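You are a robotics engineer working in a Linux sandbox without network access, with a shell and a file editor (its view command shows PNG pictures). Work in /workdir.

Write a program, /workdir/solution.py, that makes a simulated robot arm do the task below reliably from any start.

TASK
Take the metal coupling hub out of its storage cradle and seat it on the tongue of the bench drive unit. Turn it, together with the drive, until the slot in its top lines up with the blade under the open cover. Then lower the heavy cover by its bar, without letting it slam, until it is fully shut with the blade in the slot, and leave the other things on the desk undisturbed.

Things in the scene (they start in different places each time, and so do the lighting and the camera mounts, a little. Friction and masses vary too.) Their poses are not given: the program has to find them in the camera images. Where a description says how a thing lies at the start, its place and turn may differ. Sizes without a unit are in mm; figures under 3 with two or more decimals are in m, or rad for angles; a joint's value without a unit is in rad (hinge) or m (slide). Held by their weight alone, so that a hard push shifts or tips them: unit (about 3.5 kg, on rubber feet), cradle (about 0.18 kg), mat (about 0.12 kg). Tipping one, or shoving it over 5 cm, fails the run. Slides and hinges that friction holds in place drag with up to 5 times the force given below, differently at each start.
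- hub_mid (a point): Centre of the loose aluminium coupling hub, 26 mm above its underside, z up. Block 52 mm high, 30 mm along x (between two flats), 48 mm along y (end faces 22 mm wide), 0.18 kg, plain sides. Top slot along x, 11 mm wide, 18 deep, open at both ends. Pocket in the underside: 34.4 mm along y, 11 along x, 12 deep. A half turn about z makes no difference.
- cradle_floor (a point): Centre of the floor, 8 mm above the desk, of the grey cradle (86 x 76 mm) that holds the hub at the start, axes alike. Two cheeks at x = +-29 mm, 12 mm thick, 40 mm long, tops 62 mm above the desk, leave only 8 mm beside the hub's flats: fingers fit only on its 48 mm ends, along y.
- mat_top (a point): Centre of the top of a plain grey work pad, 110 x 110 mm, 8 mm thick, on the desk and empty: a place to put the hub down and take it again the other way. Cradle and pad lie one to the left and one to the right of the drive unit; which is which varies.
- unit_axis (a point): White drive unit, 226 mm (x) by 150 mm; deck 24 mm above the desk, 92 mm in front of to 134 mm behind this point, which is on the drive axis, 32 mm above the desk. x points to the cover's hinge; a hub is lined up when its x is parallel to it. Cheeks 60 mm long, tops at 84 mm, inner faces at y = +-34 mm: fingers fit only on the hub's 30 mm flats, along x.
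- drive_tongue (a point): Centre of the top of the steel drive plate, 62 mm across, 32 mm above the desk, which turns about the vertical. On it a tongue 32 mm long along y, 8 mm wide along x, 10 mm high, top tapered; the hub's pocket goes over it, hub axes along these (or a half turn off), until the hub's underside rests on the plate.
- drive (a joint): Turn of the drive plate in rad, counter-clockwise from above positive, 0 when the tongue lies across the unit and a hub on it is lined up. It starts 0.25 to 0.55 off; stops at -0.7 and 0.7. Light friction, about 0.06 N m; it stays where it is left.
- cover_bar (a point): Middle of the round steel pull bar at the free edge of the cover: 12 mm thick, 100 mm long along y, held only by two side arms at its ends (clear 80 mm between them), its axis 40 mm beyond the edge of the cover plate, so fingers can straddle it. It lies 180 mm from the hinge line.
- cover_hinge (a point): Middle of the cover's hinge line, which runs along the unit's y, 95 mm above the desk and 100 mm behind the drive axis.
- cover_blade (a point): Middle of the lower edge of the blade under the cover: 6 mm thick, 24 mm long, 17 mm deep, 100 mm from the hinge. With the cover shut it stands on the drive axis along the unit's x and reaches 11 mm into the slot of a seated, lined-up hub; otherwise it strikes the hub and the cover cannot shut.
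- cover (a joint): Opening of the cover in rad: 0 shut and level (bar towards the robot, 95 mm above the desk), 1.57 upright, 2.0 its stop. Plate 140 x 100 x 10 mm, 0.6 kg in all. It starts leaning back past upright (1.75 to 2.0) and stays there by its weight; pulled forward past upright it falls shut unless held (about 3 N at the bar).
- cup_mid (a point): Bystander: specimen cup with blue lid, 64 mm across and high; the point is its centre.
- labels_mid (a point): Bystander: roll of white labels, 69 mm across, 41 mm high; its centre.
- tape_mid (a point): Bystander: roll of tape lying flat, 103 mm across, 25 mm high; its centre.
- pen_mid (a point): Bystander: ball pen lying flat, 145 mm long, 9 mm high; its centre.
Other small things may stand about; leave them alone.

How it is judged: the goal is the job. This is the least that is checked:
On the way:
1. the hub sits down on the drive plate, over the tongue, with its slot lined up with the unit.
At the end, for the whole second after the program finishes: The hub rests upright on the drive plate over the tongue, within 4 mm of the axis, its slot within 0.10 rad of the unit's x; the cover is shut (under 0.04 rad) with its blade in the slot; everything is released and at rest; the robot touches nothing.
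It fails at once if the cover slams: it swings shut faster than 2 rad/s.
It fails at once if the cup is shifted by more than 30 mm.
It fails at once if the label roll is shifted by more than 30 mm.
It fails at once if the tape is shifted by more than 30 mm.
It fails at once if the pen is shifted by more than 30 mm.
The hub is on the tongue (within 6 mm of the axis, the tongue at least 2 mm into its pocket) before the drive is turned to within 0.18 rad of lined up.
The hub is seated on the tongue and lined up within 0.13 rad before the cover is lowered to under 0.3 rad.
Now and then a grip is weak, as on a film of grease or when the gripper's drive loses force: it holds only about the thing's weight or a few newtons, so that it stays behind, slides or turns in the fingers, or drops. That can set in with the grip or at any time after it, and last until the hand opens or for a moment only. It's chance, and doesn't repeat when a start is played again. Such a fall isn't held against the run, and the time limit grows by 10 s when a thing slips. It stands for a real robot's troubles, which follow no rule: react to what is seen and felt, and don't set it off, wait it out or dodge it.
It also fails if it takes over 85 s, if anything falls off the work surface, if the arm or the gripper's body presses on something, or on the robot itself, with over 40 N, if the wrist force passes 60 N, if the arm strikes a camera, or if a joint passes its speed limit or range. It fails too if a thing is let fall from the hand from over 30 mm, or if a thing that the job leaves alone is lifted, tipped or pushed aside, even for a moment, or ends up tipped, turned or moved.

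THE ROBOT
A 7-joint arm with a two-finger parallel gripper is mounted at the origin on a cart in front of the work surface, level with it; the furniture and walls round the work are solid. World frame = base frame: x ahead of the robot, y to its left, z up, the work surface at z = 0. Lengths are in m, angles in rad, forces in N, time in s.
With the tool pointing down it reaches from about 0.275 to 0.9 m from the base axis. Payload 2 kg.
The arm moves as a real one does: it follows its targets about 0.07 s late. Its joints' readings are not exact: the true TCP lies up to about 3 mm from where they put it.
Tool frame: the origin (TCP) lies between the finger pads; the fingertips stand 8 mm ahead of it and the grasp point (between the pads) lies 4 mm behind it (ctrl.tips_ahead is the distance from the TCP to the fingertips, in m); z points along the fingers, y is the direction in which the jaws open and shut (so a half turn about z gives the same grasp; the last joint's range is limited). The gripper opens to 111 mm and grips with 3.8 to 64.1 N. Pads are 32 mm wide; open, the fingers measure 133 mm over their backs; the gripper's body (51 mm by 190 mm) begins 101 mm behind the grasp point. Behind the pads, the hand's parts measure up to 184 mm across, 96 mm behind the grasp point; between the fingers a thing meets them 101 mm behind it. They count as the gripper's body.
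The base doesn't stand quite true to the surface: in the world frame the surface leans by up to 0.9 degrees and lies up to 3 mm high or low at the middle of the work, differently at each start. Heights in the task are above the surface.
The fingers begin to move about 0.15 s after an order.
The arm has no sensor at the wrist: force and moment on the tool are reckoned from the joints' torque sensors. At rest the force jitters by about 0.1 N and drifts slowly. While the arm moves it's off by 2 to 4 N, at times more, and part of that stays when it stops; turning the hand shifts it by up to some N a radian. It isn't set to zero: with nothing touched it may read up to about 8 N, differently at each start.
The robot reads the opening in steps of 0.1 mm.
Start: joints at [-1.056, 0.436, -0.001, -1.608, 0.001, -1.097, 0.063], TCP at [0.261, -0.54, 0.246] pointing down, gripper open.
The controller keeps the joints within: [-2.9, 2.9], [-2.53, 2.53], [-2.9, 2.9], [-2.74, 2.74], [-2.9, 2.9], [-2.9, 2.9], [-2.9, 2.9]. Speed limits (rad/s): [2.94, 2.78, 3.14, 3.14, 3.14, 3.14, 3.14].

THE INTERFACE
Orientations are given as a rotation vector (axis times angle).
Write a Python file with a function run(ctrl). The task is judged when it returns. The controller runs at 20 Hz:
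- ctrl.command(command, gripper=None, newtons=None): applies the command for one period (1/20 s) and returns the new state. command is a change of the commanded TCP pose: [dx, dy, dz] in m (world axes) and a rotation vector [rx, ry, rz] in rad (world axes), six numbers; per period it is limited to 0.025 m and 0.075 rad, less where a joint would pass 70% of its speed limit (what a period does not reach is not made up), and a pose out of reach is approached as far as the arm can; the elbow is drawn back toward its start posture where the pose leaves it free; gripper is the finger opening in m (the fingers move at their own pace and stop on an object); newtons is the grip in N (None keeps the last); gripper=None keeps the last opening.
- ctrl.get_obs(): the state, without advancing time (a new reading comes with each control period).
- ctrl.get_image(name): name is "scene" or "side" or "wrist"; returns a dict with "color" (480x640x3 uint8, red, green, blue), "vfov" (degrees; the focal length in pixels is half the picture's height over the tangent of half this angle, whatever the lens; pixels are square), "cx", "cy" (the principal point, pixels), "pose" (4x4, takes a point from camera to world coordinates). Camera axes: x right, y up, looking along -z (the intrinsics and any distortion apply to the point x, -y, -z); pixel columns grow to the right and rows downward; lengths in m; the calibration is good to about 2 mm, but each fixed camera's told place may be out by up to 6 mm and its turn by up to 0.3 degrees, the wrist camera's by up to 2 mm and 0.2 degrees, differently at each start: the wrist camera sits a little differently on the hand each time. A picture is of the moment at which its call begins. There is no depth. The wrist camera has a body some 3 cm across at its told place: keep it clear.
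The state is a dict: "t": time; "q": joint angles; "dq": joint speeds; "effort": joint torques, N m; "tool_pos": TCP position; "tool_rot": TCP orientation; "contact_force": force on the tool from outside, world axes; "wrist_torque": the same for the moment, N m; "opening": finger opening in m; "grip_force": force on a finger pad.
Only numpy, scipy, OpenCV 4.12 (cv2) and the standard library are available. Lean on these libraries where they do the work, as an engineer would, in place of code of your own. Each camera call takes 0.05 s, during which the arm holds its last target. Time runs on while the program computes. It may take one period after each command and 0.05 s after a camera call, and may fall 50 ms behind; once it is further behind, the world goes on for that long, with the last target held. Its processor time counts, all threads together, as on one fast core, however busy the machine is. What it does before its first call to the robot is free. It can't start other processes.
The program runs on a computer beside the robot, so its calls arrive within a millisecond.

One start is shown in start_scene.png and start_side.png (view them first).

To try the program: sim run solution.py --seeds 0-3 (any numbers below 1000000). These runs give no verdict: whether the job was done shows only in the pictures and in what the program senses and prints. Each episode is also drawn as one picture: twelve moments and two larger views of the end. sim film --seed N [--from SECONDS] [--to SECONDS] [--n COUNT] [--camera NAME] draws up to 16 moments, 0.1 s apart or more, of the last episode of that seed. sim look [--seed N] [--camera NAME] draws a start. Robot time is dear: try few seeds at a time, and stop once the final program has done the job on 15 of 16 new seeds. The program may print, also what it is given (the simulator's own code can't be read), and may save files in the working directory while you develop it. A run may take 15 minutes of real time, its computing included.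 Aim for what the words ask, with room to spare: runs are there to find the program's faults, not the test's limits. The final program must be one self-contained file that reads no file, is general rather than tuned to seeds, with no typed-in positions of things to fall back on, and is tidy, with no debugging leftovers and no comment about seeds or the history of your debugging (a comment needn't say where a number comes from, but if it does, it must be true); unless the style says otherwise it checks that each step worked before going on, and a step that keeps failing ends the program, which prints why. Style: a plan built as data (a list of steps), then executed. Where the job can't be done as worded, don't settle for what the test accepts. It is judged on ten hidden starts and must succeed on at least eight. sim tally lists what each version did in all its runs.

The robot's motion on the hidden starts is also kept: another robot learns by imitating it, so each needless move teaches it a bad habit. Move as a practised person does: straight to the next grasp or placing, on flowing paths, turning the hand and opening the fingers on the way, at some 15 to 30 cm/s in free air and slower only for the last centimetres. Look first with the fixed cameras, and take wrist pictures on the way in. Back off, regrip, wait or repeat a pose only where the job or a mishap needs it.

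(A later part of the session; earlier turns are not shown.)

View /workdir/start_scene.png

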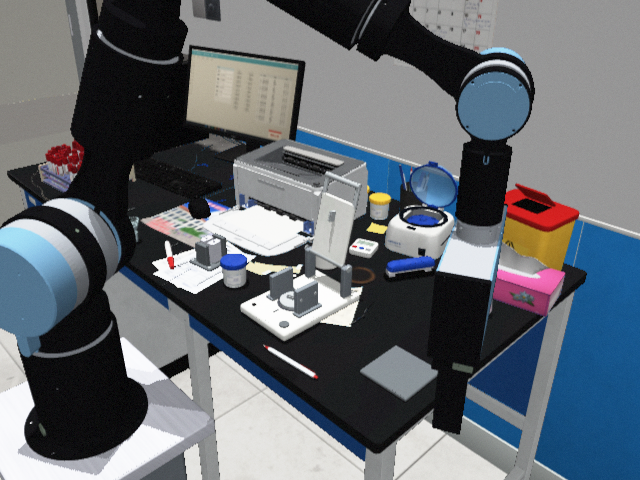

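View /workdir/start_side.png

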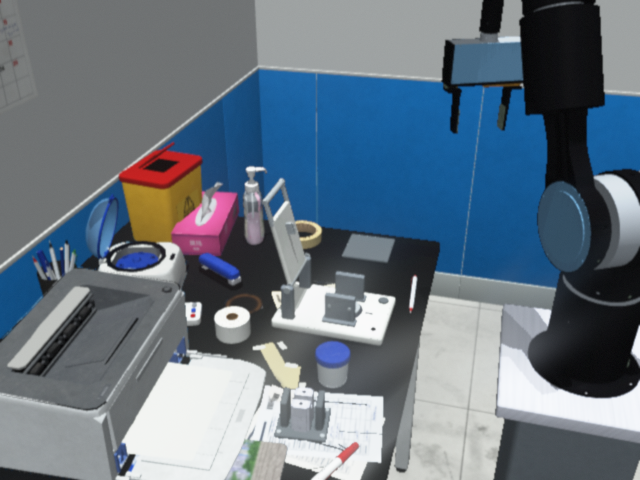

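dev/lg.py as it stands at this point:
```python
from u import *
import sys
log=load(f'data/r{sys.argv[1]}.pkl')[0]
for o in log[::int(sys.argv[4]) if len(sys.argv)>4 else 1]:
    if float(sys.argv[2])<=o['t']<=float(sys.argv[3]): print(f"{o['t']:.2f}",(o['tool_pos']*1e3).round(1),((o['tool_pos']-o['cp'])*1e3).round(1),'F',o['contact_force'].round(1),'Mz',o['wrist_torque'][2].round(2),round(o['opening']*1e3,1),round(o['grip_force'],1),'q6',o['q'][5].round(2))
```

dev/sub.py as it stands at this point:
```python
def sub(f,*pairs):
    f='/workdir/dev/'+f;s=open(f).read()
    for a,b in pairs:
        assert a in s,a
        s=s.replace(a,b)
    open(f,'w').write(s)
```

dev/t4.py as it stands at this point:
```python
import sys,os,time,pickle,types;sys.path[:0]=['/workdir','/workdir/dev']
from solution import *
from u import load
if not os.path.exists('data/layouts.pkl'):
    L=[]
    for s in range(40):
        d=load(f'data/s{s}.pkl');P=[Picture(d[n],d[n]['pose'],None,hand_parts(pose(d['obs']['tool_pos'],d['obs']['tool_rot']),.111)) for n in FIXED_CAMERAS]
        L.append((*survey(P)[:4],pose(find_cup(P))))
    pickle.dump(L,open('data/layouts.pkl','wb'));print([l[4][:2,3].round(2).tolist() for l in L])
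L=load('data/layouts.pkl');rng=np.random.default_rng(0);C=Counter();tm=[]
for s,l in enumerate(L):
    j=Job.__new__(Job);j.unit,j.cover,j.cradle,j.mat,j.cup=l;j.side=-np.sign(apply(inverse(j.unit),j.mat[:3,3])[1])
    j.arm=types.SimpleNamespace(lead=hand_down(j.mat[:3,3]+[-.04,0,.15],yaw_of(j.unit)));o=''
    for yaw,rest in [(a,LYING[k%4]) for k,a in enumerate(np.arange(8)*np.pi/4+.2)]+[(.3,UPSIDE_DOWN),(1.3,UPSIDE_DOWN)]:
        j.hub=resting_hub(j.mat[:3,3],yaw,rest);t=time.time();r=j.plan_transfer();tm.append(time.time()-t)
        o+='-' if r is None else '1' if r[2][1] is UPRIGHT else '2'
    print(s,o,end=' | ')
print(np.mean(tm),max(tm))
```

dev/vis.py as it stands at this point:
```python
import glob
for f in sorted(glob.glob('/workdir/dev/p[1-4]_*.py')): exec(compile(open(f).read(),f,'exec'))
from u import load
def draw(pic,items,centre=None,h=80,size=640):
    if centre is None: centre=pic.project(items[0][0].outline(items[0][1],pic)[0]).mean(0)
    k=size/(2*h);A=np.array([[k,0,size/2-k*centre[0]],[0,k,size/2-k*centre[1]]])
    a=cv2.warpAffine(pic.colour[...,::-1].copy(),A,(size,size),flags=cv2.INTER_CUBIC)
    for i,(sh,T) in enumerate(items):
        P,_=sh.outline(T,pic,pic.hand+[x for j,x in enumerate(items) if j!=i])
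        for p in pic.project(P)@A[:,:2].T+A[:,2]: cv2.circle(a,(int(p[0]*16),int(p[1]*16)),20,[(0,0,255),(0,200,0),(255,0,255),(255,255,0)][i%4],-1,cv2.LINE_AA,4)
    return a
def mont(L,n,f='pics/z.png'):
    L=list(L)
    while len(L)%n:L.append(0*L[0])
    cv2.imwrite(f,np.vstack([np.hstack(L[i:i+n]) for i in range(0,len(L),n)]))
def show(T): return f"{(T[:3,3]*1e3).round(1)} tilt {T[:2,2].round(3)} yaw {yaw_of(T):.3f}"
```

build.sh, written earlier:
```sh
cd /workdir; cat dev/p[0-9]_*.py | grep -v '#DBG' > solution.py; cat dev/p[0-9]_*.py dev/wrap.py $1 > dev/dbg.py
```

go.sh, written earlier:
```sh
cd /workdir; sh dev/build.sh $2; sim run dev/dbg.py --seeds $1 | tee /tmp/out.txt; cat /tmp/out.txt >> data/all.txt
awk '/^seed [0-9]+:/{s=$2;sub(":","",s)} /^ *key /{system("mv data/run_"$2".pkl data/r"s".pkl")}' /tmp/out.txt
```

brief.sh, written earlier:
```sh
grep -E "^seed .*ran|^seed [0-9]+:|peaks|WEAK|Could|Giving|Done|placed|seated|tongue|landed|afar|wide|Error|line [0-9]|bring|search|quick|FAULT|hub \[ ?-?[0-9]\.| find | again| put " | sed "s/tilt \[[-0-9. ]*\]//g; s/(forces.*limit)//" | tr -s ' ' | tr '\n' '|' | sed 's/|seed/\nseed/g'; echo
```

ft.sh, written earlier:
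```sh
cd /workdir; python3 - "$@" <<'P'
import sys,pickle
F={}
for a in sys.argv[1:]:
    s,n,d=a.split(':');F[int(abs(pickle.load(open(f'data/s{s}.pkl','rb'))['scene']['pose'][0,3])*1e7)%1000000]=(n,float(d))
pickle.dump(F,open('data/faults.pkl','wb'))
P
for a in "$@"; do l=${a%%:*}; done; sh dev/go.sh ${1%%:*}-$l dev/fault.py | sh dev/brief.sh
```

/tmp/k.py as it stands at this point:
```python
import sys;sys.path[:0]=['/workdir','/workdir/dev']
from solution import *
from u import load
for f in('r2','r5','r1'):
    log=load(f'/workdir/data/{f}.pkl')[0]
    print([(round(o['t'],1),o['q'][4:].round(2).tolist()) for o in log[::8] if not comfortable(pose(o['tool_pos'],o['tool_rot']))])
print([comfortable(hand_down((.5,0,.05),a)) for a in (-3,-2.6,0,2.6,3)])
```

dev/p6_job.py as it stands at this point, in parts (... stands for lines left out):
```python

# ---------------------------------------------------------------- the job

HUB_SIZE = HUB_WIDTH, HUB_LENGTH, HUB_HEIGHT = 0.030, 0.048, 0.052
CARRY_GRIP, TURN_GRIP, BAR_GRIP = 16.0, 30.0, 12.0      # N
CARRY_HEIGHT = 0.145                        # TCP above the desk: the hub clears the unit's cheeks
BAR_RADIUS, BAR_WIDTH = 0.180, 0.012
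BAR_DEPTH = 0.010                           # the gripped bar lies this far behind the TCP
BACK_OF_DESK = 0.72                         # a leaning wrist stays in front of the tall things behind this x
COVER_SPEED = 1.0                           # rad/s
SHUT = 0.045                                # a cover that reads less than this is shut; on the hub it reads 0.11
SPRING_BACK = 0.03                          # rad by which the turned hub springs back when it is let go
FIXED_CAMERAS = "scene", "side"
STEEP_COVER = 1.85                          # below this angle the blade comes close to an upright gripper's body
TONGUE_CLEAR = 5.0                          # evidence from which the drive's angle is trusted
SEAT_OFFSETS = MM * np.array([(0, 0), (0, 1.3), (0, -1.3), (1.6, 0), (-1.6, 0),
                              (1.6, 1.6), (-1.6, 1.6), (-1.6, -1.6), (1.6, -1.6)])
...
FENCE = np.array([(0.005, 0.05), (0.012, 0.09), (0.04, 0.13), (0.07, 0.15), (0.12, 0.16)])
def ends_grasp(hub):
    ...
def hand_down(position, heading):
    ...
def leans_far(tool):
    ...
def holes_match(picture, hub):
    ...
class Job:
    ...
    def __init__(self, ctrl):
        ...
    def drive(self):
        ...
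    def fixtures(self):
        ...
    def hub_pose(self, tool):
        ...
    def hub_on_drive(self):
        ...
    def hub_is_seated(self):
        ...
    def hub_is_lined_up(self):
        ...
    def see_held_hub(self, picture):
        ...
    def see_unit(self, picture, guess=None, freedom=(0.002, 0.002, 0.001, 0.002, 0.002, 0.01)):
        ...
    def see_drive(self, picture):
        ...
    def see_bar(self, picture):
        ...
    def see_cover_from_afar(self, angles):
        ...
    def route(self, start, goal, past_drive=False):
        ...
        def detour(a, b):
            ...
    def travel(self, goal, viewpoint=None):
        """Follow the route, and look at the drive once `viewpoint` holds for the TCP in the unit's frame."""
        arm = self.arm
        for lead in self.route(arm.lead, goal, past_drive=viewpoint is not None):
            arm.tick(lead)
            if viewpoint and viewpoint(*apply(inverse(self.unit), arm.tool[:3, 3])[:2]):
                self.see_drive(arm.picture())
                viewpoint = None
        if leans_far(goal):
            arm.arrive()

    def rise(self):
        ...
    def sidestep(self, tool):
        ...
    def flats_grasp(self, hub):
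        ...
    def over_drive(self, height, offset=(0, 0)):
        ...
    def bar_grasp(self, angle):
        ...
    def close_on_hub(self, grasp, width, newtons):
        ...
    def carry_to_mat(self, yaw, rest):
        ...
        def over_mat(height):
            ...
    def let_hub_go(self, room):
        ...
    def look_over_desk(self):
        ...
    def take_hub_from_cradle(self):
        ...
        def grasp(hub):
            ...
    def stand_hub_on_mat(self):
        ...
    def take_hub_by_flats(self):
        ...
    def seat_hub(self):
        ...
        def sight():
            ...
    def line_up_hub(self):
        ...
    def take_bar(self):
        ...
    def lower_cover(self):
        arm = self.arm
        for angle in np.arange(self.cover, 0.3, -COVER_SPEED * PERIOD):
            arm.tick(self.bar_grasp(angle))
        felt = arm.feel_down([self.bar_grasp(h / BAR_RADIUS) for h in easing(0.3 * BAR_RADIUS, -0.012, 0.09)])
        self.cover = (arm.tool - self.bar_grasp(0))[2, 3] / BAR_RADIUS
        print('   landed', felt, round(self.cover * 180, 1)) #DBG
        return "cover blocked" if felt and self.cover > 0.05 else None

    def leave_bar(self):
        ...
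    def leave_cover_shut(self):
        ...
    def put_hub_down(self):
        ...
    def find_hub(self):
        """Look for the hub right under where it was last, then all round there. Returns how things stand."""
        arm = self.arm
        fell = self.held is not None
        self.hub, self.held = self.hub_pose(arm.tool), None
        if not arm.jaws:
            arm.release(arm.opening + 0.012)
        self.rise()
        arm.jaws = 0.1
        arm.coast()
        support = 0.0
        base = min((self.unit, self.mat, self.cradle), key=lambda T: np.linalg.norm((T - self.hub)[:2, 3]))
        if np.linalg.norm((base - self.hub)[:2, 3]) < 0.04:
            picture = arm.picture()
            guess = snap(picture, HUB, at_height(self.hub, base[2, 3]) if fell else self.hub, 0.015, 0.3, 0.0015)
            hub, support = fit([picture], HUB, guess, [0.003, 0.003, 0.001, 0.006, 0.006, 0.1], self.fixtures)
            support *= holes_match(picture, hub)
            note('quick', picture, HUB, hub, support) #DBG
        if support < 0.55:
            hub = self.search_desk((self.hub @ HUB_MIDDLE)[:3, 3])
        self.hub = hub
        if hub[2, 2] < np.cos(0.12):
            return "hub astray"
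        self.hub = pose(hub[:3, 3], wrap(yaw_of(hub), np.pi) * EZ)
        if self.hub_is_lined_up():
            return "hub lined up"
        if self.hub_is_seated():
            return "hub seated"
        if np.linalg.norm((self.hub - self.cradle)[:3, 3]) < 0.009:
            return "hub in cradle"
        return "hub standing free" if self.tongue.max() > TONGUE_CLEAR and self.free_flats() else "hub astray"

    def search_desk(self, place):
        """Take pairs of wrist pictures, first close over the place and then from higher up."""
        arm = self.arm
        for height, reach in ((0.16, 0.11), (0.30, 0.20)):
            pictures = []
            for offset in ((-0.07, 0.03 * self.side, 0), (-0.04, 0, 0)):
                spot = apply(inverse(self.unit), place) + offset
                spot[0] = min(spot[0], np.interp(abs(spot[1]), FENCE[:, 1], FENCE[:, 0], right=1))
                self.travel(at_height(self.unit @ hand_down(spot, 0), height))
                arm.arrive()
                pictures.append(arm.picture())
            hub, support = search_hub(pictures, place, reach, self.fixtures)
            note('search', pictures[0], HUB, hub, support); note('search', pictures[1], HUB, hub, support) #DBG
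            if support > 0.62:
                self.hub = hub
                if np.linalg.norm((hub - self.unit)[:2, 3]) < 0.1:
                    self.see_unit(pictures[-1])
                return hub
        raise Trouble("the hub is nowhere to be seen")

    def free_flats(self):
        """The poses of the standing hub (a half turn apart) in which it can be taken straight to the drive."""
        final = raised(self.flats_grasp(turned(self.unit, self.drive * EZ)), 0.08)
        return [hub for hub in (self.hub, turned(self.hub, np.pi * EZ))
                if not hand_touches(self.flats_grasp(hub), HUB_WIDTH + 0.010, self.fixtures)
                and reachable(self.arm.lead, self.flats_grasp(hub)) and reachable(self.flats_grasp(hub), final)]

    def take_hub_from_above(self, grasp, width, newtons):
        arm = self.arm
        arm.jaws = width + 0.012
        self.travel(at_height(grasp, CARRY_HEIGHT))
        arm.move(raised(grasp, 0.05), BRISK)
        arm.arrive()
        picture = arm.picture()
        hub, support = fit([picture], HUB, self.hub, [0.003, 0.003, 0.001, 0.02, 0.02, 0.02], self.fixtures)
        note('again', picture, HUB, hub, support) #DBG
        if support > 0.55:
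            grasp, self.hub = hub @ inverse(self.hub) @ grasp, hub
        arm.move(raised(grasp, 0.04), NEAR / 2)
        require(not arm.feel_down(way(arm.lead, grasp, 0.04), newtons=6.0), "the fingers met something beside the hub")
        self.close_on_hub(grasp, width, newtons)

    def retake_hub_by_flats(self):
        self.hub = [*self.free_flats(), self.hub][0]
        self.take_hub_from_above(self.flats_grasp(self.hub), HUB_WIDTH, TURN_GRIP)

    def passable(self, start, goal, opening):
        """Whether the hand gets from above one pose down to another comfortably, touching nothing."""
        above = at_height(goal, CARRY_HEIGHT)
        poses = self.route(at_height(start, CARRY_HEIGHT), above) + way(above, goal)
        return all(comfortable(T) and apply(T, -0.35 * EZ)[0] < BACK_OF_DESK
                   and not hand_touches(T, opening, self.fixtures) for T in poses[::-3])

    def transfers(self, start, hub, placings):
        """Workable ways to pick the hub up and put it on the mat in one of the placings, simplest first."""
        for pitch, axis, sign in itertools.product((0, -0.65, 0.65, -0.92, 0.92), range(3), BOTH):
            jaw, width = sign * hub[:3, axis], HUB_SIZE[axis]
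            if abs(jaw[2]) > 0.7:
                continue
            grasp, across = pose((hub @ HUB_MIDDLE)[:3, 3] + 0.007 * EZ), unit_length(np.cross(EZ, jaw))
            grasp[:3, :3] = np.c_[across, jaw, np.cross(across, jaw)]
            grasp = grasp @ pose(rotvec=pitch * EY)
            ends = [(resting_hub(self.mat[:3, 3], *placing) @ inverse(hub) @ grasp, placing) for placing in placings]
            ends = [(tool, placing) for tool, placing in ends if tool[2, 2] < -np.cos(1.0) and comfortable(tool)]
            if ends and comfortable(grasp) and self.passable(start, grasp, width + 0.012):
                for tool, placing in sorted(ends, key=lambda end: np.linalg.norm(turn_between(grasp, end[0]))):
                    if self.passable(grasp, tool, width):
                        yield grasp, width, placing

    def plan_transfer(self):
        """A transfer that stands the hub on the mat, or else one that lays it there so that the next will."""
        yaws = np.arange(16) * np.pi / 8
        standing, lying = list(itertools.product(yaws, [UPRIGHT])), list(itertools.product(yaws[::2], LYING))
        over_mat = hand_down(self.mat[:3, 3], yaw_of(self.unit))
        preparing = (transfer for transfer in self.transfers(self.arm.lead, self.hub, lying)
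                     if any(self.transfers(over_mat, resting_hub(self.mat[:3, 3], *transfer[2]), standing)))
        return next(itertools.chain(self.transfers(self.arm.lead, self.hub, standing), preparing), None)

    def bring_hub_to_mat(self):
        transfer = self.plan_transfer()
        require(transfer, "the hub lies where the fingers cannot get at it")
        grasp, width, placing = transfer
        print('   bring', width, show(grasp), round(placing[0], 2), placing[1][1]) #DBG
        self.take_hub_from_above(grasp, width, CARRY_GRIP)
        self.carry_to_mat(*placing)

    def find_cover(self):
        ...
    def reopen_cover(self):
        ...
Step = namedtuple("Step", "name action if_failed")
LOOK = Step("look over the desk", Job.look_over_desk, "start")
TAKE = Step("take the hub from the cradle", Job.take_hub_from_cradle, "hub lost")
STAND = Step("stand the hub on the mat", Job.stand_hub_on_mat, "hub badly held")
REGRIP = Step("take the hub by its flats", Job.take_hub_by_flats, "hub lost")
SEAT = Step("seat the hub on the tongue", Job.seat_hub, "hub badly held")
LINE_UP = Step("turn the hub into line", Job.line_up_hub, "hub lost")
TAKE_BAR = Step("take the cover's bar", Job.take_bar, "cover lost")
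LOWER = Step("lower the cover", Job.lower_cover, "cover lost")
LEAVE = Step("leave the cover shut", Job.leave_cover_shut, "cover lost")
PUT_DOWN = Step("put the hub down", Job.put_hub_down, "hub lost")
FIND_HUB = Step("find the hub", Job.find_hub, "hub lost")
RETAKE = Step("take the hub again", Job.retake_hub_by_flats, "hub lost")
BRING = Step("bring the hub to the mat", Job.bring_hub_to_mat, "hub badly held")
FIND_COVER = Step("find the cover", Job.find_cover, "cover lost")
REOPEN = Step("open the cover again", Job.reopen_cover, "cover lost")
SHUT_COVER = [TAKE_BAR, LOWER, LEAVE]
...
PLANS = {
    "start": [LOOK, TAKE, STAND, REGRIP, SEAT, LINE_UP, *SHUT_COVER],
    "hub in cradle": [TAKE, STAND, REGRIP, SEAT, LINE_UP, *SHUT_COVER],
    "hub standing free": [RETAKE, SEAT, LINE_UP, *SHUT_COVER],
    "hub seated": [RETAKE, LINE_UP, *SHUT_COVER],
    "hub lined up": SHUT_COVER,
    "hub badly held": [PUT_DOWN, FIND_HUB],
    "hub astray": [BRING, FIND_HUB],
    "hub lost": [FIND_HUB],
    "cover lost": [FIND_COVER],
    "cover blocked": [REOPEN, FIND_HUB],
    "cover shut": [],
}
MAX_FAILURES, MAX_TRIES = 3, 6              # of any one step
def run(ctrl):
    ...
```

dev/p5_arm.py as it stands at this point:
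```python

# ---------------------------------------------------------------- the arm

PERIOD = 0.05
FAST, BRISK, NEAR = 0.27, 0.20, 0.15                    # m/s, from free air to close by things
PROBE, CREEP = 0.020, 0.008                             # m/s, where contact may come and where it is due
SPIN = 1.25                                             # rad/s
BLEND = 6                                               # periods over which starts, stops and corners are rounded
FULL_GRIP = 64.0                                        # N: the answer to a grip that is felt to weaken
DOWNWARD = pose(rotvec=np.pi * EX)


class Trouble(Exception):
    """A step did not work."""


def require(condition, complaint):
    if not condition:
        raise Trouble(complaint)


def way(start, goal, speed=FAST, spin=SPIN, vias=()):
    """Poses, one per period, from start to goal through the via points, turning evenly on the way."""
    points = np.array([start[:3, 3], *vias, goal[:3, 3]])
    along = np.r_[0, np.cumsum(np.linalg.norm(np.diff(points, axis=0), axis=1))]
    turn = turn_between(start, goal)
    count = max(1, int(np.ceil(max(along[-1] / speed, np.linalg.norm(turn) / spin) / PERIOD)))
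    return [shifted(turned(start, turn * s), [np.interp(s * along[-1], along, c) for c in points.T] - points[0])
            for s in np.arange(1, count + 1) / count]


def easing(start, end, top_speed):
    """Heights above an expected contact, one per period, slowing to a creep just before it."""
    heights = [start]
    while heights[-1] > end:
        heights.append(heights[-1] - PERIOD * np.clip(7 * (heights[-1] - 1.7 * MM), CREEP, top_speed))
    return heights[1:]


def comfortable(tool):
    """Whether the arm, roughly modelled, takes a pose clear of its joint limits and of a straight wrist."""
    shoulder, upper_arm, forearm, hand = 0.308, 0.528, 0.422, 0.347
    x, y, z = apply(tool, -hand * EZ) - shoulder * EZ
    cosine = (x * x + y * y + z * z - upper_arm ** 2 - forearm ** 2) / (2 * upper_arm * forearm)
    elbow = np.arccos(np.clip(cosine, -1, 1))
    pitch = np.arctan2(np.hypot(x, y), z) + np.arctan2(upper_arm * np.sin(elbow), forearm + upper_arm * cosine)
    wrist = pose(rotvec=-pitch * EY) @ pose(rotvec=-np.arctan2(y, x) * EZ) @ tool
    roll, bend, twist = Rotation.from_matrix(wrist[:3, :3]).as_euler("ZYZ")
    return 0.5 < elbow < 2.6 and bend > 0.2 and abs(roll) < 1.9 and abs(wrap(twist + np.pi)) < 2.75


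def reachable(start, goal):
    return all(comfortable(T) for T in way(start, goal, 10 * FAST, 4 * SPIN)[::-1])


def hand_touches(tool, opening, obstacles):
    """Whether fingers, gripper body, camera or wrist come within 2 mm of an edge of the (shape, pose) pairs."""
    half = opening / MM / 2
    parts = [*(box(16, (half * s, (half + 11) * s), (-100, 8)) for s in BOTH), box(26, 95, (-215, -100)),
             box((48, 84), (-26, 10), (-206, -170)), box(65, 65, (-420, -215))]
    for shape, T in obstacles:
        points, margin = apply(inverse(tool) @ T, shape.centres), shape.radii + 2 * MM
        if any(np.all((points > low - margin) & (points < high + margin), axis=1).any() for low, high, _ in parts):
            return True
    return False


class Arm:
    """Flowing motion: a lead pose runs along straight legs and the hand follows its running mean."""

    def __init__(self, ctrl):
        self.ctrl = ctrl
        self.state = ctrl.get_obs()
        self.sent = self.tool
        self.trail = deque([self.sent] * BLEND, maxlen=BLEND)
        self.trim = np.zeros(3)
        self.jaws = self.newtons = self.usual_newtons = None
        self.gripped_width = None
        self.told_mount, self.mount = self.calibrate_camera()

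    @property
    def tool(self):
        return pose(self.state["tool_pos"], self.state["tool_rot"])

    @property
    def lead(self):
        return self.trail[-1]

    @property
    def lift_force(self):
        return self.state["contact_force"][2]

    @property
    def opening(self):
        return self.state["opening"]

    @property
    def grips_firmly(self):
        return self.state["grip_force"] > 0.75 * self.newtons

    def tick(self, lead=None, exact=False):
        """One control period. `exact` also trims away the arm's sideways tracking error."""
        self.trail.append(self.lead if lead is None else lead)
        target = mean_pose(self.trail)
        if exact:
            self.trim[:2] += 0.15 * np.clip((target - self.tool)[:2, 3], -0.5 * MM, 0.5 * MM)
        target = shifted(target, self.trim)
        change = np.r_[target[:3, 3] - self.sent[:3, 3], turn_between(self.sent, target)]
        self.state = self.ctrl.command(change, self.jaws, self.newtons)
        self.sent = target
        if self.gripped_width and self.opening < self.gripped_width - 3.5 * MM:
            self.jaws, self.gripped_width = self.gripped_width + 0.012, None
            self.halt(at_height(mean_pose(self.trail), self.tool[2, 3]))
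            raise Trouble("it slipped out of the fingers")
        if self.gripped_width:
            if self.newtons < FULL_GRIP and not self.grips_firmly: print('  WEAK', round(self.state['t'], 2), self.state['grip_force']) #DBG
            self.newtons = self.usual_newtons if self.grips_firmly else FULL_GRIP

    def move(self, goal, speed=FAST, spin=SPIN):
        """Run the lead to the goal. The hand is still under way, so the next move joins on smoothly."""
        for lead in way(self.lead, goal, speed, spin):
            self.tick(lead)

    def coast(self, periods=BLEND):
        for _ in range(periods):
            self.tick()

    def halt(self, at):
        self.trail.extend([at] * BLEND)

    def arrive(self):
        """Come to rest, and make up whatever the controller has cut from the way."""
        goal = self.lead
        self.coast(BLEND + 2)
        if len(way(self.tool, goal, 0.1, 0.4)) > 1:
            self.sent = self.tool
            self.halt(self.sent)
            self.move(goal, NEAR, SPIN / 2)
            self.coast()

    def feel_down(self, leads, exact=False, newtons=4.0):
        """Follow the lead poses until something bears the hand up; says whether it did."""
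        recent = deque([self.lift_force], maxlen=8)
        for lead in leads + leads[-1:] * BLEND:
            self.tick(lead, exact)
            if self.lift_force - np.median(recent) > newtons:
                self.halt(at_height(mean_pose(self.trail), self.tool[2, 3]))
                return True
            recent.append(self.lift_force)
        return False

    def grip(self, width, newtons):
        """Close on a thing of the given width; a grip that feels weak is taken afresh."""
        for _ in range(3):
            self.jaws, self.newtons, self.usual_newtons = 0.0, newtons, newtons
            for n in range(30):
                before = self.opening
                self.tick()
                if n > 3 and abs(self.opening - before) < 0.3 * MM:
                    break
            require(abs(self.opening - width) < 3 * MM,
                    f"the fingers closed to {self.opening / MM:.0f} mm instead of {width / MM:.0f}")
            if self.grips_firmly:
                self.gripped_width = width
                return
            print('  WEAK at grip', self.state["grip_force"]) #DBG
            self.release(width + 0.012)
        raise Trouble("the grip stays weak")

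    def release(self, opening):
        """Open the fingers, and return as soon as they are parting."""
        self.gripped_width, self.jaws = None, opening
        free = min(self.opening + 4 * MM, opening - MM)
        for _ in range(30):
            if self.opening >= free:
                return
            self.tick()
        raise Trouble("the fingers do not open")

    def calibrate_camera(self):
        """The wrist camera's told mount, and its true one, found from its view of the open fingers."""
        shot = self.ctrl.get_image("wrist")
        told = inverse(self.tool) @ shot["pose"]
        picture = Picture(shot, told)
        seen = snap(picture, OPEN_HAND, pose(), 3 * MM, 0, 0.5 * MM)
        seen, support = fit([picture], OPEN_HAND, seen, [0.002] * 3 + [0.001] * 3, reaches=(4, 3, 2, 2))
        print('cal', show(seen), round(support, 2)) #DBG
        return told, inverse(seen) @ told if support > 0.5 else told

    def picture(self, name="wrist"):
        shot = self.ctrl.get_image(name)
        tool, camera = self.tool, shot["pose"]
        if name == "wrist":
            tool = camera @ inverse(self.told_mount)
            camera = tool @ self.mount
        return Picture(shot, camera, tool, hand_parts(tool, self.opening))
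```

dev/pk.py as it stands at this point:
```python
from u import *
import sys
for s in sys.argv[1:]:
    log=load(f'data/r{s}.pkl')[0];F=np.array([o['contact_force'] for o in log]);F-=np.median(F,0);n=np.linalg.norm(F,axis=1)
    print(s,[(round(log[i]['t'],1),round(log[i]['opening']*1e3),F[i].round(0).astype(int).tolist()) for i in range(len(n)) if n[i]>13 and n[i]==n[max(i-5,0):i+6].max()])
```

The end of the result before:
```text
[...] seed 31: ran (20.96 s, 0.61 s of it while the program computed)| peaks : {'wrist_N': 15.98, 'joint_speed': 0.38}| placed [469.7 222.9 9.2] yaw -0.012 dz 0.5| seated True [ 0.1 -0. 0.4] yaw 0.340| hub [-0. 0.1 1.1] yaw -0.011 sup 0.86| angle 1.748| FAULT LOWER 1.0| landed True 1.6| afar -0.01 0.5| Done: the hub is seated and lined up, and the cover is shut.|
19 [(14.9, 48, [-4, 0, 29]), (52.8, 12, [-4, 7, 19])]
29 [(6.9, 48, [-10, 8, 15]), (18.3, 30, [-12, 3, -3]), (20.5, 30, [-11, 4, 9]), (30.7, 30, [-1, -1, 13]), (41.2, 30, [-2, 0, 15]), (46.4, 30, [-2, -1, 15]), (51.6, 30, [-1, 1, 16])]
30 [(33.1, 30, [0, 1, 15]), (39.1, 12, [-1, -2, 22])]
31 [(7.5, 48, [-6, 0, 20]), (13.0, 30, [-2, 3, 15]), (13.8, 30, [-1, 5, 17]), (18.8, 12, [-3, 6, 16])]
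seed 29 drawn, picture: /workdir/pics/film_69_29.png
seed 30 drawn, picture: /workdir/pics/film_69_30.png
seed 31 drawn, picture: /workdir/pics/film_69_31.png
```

```bash
cd /workdir; python3 dev/lg.py 29 17.6 21 3; python3 - <<'E'
import sys;sys.path.insert(0,'/workdir/dev')
from sub import sub
s=open('dev/p6_job.py').read()
def rep(a,b,new):
    global s
    i=s.index(a);j=s.index(b,i) if b else len(s);s=s[:i]+new+s[j:]
rep("    def search_desk","                arm.arrive()\n                pictures",'''    def lookout(self, place, height=CARRY_HEIGHT, offset=(-0.04, 0, 0)):
        """A pose clear of the cover, with the wrist in mid range, from which the camera looks down on a place."""
        spot = apply(inverse(self.unit), place) + offset
        spot[0] = min(spot[0], np.interp(abs(spot[1]), FENCE[:, 1], FENCE[:, 0], right=np.inf))
        return at_height(self.unit @ hand_down(spot, 0), height)

    def search_desk(self, place):
        """Take pairs of wrist pictures, first close over the place and then from higher up."""
        arm = self.arm
        for height, reach in ((0.16, 0.11), (0.30, 0.20)):
            pictures = []
            for offset in ((-0.07, 0.03 * self.side, 0), (-0.04, 0, 0)):
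                self.travel(self.lookout(place, height, offset))
''')
rep("    def free_flats","        self.travel(at_height(grasp, CARRY_HEIGHT))\n        arm.move(raised(grasp, 0.05)",'''    def free_flats(self, hub):
        """A standing hub's pose, or its half turn, if by it the hub can be taken straight to the drive."""
        final = raised(self.flats_grasp(turned(self.unit, self.drive * EZ)), 0.08)
        options = [(T, self.flats_grasp(T)) for T in (hub, turned(hub, np.pi * EZ))]
        options.sort(key=lambda option: np.linalg.norm(turn_between(option[1], final)))
        return [T for T, grasp in options if not hand_touches(grasp, HUB_WIDTH + 0.012, self.fixtures)
                and comfortable(grasp) and all(map(comfortable, way(raised(grasp, 0.1), final)[::4]))]

    def take_hub_from_above(self, grasp, width, newtons):
        arm = self.arm
        arm.jaws = width + 0.012
        if np.linalg.norm(turn_between(arm.lead, grasp)) > 0.7 and not self.passable(arm.lead, grasp, arm.jaws):
            self.travel(self.lookout(self.hub[:3, 3]))
''')
rep("    def plan_transfer","    def bring_hub_to_mat",'''    def plan_transfer(self):
        """A transfer that stands the hub on the mat, or else one that lays it there so that the next will."""
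        middle, yaws = self.mat[:3, 3], np.arange(16) * np.pi / 8
        standing = [(yaw, UPRIGHT) for yaw in yaws if self.free_flats(resting_hub(middle, yaw, UPRIGHT))]
        lying = list(itertools.product(yaws[::2], LYING))
        preparing = (transfer for transfer in self.transfers(self.hub, lying)
                     if any(self.transfers(resting_hub(middle, *transfer[2]), standing)))
        return next(itertools.chain(self.transfers(self.hub, standing), preparing), None)

''')
open('dev/p6_job.py','w').write(s)
sub('p6_job.py',("def transfers(self, start, hub, placings)","def transfers(self, hub, placings)"),
("self.passable(start, grasp, width + 0.012)","self.passable(self.lookout(hub[:3, 3]), grasp, width + 0.012)"),
("[*self.free_flats(), self.hub][0]","[*self.free_flats(self.hub), self.hub][0]"),
('''        return "hub standing free" if self.tongue.max() > TONGUE_CLEAR and self.free_flats() else "hub astray"''','''        if self.tongue.max() > TONGUE_CLEAR and self.free_flats(self.hub):
            return "hub standing free"
        return "hub astray"'''),
('''        return "cover blocked" if felt and self.cover > 0.05 else None''','''        if self.cover > SHUT:               # it has met something, unless the bar has slid in the fingers
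            self.see_cover_from_afar(np.arange(-0.03, 0.35, 0.01))
        return "cover blocked" if self.cover > SHUT else None'''),
("        felt = arm.feel_down([self.bar_grasp(h","        arm.feel_down([self.bar_grasp(h"),("'   landed', felt,","'   landed',"),
("16.0, 30.0, 12.0","16.0, 30.0, 14.0"))
sub('p5_arm.py',('''def reachable(start, goal):
    return all(comfortable(T) for T in way(start, goal, 10 * FAST, 4 * SPIN)[::-1])


''',''))
sub('t4.py',("    j.arm=","    j.tongue=1.*(abs(DRIVE_ANGLES-.4)<.004);j.arm="))
E
sh dev/build.sh; python3 dev/t4.py
cat > dev/fault2.py <<'E'
_lu=Job.line_up_hub
def _skip(self):
    if getattr(self,'skipped',0): return _lu(self)
    self.skipped=1;print('FAULT skip line-up');self.let_hub_go(0.012)
PLANS["start"][5]=Step("skip",_skip,"hub lost")
E
sh dev/ft.sh 29:SEAT:0.5:0.04; sh dev/go.sh 10 dev/fault2.py | sh dev/brief.sh; python3 dev/pk.py 29 10
```

```text
17.61 [474.7  47.4  32.8] [-0.3 -0.1  0.2] F [-13.    0.5   1.4] Mz 0.95 42.0 0.0 q6 -1.27
17.76 [474.9  47.5  32.6] [-0.1 -0.1 -0.1] F [-13.2   0.7   1.4] Mz 0.97 42.0 0.0 q6 -1.27
17.91 [475.1  47.6  32.9] [0.1 0.1 0.2] F [-13.1   0.3   0.5] Mz 1.01 29.9 16.0 q6 -1.27
18.06 [475.   47.8  33.2] [ 0.1  0.2 -5.7] F [-12.9   0.6  -2.4] Mz 0.98 29.9 16.0 q6 -1.27
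18.21 [473.3  47.2  48.5] [ -1.7  -0.3 -15.4] F [-14.6   0.3  -4.9] Mz 1.03 29.9 16.0 q6 -1.29
18.36 [474.6  47.4  85.1] [ -0.4  -0.2 -16.2] F [-13.8   1.5  -2.1] Mz 1.08 29.9 16.0 q6 -1.35
18.51 [476.6  48.4 123.9] [-2.3 -4.2 -8.6] F [-14.3   0.1  -0.8] Mz 1.09 29.9 16.0 q6 -1.41
18.66 [487.4  60.2 146.9] [ -7.1 -12.4   1.9] F [-14.6  -1.   -1.1] Mz 1.07 29.9 16.0 q6 -1.46
18.81 [509.2  88.6 150.4] [ -7.4 -12.5   5.4] F [-14.2   0.3  -0.6] Mz 1.13 29.9 16.0 q6 -1.5
18.96 [525.3 113.4 146.3] [-2.9 -2.7  1.3] F [-12.5   1.6  -0.3] Mz 0.99 29.9 16.0 q6 -1.53
19.11 [529.5 119.2 145.3] [0.  1.4 0.3] F [-12.9   2.3  -0.2] Mz 1.09 29.9 16.0 q6 -1.54
19.26 [529.8 117.1 145.7] [ 0.3 -0.8  5.5] F [-13.2   1.    1.2] Mz 1.12 29.9 16.0 q6 -1.54
19.41 [530.8 117.  133.5] [ 1.3 -0.9 12.5] F [-12.9   0.7   0.9] Mz 1.09 29.9 16.0 q6 -1.52
19.61 [528.1 117.3  98.1] [-1.1 -0.7  5.8] F [-14.1   0.   -1.2] Mz 1.03 29.9 16.0 q6 -1.47
19.76 [529.  118.   75.9] [ 0.8 -0.1 10.5] F [-13.7   0.2  -1.3] Mz 1.12 29.9 16.0 q6 -1.43
19.91 [526.7 117.9  52.6] [-0.7 -0.3  4.4] F [-14.2   0.1  -1.1] Mz 1.13 29.9 16.0 q6 -1.4
20.06 [526.4 117.8  42.5] [-1.1 -0.5  0.1] F [-14.   -0.3  -1.3] Mz 1.08 29.9 16.0 q6 -1.39
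20.21 [527.  117.9  41.4] [-0.4 -0.3  1. ] F [-14.2  -0.5  -0.6] Mz 1.1 29.9 16.0 q6 -1.38
20.36 [527.6 118.2  40.7] [0.1 0.  1.4] F [-14.   -0.3   0. ] Mz 1.08 29.9 16.0 q6 -1.38
20.51 [527.5 117.9  39.9] [ 0.1 -0.3 -0. ] F [-13.4   1.5   8.5] Mz 0.99 29.9 16.0 q6 -1.38
20.66 [527.3 118.   39.9] [-0.2 -0.2  0. ] F [-14.1   0.1   2.2] Mz 1.1 36.2 0.0 q6 -1.38
20.81 [526.4 117.9  43. ] [ -1.   -0.3 -10. ] F [-14.1  -0.2  -0.1] Mz 1.09 54.9 0.0 q6 -1.39
20.96 [526.  117.6  67.8] [ -1.4  -0.6 -18. ] F [-13.7  -0.3  -0.7] Mz 1.06 55.9 0.0 q6 -1.42
0 1111221122 | 1 2111221122 | 2 2111221122 | 3 1111221122 | 4 2111222222 | 5 2212111122 | 6 1112111122 | 7 1111221222 | 8 1112111122 | 9 1112211122 | 10 1111221122 | 11 1112111122 | 12 1111221222 | 13 1111221222 | 14 1212111122 | 15 1122111122 | 16 1111221222 | 17 2112111222 | 18 2212111122 | 19 1112211122 | 20 1112211122 | 21 2112211122 | 22 2212211122 | 23 1111221222 | 24 1111221122 | 25 2111221122 | 26 1212111122 | 27 1111221122 | 28 2111221222 | 29 21112122-- | 30 1112111122 | 31 1111221122 | 32 1212111122 | 33 1111221122 | 34 1212211122 | 35 2212211122 | 36 2111221122 | 37 2111222122 | 38 1212211122 | 39 22221111-- | 0.10174468696117402 0.596297025680542
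seed 29: ran (40.77 s, 2.42 s of it while the program computed)| peaks : {'wrist_N': 18.82, 'joint_speed': 0.48}| placed [529.5 117.7 6.9] yaw -0.091 dz 1.9| FAULT SEAT 0.5| WEAK 9.48 0.0| Could not seat the hub on the tongue: it slipped out of the fingers.| 9.53 find the hub| quick [515.2 73.5 4.9] yaw 0.012 sup 0.0| search [467.9 38.6 0.9] yaw 2.294 sup 0.83| search [467.9 38.6 0.9] yaw 2.294 sup 0.83| 13.10 bring the hub to the mat| Could not bring the hub to the mat: the hub lies where the fingers cannot get at it.| 13.24 find the hub| search [467.4 39.4 1. ] yaw 2.295 sup 0.85| search [467.4 39.4 1. ] yaw 2.295 sup 0.85| 15.96 bring the hub to the mat| bring 0.03 [467.4 39.4 34. ] yaw 0.724 5.5 0.026| again [465.8 39.2 -0.3] yaw -0.852 sup 0.74| placed [526.6 117.8 5.8] yaw -0.785 dz 1.5| 23.44 find the hub| quick [525.4 118.8 6.2] yaw -0.783 sup 0.66| 24.19 take the hub again| again [526.6 115.8 6.9] yaw 2.359 sup 0.9| seated True [0.1 0.1 0.3] yaw 0.370| hub [-0. 0.4 0.8] yaw -0.005 sup 0.75| angle 1.768| landed 0.0| afar -0.01 0.47| Done: the hub is seated and lined up, and the cover is shut.|
seed 10: ran (19.52 s, 0.47 s of it while the program computed)| peaks : {'wrist_N': 20.04, 'joint_speed': 0.3}| placed [461.5 186.3 11. ] yaw -0.141 dz 0.6| seated True [ 0. -0. 0.7] yaw 0.470| FAULT skip line-up| angle 1.999| landed 10.4| afar 0.04 0.29| afar 0.0 0.47| Done: the hub is seated and lined up, and the cover is shut.|
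29 [(6.7, 48, [-3, 4, 17]), (38.6, 12, [3, -6, 23])]
10 [(7.1, 48, [-3, -3, 16]), (12.5, 30, [-2, 1, 15]), (17.2, 12, [-6, 6, 23])]
```

```bash
cd /workdir; python3 dev/lg.py 10 16.7 18.2; python3 - <<'E'
import sys;sys.path.insert(0,'dev')
from vis import *
L=[]
for s,k in ((10,-4),(31,-2)):
    for n,c,px,sup,*_ in load(f'data/r{s}.pkl')[2][k:]:
        ce=px.mean(0);z=320/70;A=np.array([[z,0,320-z*ce[0]],[0,z,320-z*ce[1]]])
        a=cv2.warpAffine(c[...,::-1].copy(),A,(640,640),flags=cv2.INTER_CUBIC)
        for p in px*z+A[:,2]: cv2.circle(a,(int(p[0]*16),int(p[1]*16)),20,(0,0,255),-1,cv2.LINE_AA,4)
        cv2.putText(a,f'{s} {n} {sup:.2f}',(5,20),0,.7,(0,255,255),2);L.append(a)
mont(L[::2]+L[1::2],3)
E
```

View /workdir/pics/z.png

```text
16.72 [454.6 -49.5 147.2] [ 3.1 -0.1 10.6] F [1.9 8.9 2.7] Mz -1.12 11.6 14.0 q6 -0.53
16.77 [452.  -49.2 139.8] [ 2.4 -0.1  9.5] F [ 2.4 11.1  2.7] Mz -1.0 11.6 14.0 q6 -0.5
16.82 [449.9 -49.  133. ] [ 1.8 -0.1  8.5] F [ 3.4 11.6  2.9] Mz -0.89 11.6 14.0 q6 -0.47
16.87 [448.4 -48.7 127. ] [1.2 0.  6.9] F [3.2 9.6 2.7] Mz -0.98 11.6 14.0 q6 -0.45
16.92 [447.2 -48.4 121.9] [0.8 0.1 6.2] F [3.2 8.5 2.7] Mz -1.12 11.6 14.0 q6 -0.43
16.97 [446.4 -48.3 117.5] [0.7 0.1 6.2] F [2.4 7.7 3.2] Mz -1.08 11.6 14.0 q6 -0.42
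17.02 [445.6 -48.2 113.2] [0.5 0.1 6.4] F [1.5 7.8 3.2] Mz -1.05 11.6 14.0 q6 -0.41
17.07 [445.1 -48.1 108.9] [0.4 0.1 6.1] F [1.  8.5 2.4] Mz -1.1 11.6 14.0 q6 -0.39
17.12 [444.6 -48.  104.5] [0.3 0.  5.5] F [0.8 8.1 4.2] Mz -0.99 11.6 14.0 q6 -0.38
17.17 [444.2 -48.  100.5] [0.2 0.  4.5] F [0.3 8.8 4.8] Mz -0.92 11.6 14.0 q6 -0.37
17.22 [444. -48.  97.] [ 0.2 -0.   3.5] F [-4.2 11.1 25.6] Mz -0.91 11.6 14.0 q6 -0.36
17.37 [443.9 -48.1  92.8] [ 0.  -0.1 -4.3] F [ 4.   7.8 -1.4] Mz -1.01 11.6 14.0 q6 -0.35
17.42 [443.9 -48.   93.9] [ 0.1 -0.  -3.1] F [ 5.4  4.7 -1.9] Mz -1.08 11.6 14.0 q6 -0.35
17.47 [444.  -48.1  95.6] [ 0.2 -0.1 -1.4] F [ 4.7  6.2 -2. ] Mz -0.98 11.6 14.0 q6 -0.36
17.52 [443.6 -48.1  96.8] [-0.2 -0.2 -0.2] F [1.6 6.5 2.1] Mz -1.06 17.9 0.0 q6 -0.36
17.57 [443.4 -48.2  97.4] [-0.1 -0.3 -1.3] F [1.8 6.4 1.8] Mz -1.05 24.5 0.0 q6 -0.36
17.62 [442.8 -48.2  98.1] [-0.2 -0.3 -3.9] F [1.9 6.3 1. ] Mz -1.09 26.7 0.0 q6 -0.36
17.67 [441.6 -48.1  99.9] [-0.5 -0.3 -7. ] F [1.9 6.3 1.3] Mz -1.1 27.6 0.0 q6 -0.37
17.72 [440.4 -48.2 103.7] [-0.6 -0.4 -9.7] F [1.7 6.2 0.7] Mz -1.07 27.8 0.0 q6 -0.39
17.77 [439.4 -48.2 109.7] [ -0.3  -0.5 -12. ] F [2.1 6.4 0.3] Mz -1.11 27.9 0.0 q6 -0.4
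17.82 [438.2 -48.2 117.6] [  0.2  -0.6 -13.9] F [2.6 6.7 0.7] Mz -1.22 27.9 0.0 q6 -0.42
17.87 [436.9 -48.  127.2] [  0.3  -0.6 -12.6] F [1.6 6.8 1.8] Mz -1.12 27.9 0.0 q6 -0.45
17.92 [436.1 -47.8 137.1] [ 0.7 -0.4 -9.2] F [1.9 5.3 2.5] Mz -0.98 27.9 0.0 q6 -0.47
17.97 [435.8 -47.4 145.9] [ 1.2 -0.1 -5.4] F [1.5 5.4 3.9] Mz -0.94 27.9 0.0 q6 -0.49
18.02 [435.6 -47.1 152.5] [ 1.6  0.2 -2. ] F [1.3 6.2 3.8] Mz -1.0 27.9 0.0 q6 -0.51
18.07 [435.3 -46.8 156.8] [1.5 0.4 0.6] F [1.3 6.5 3.7] Mz -1.05 27.9 0.0 q6 -0.52
```

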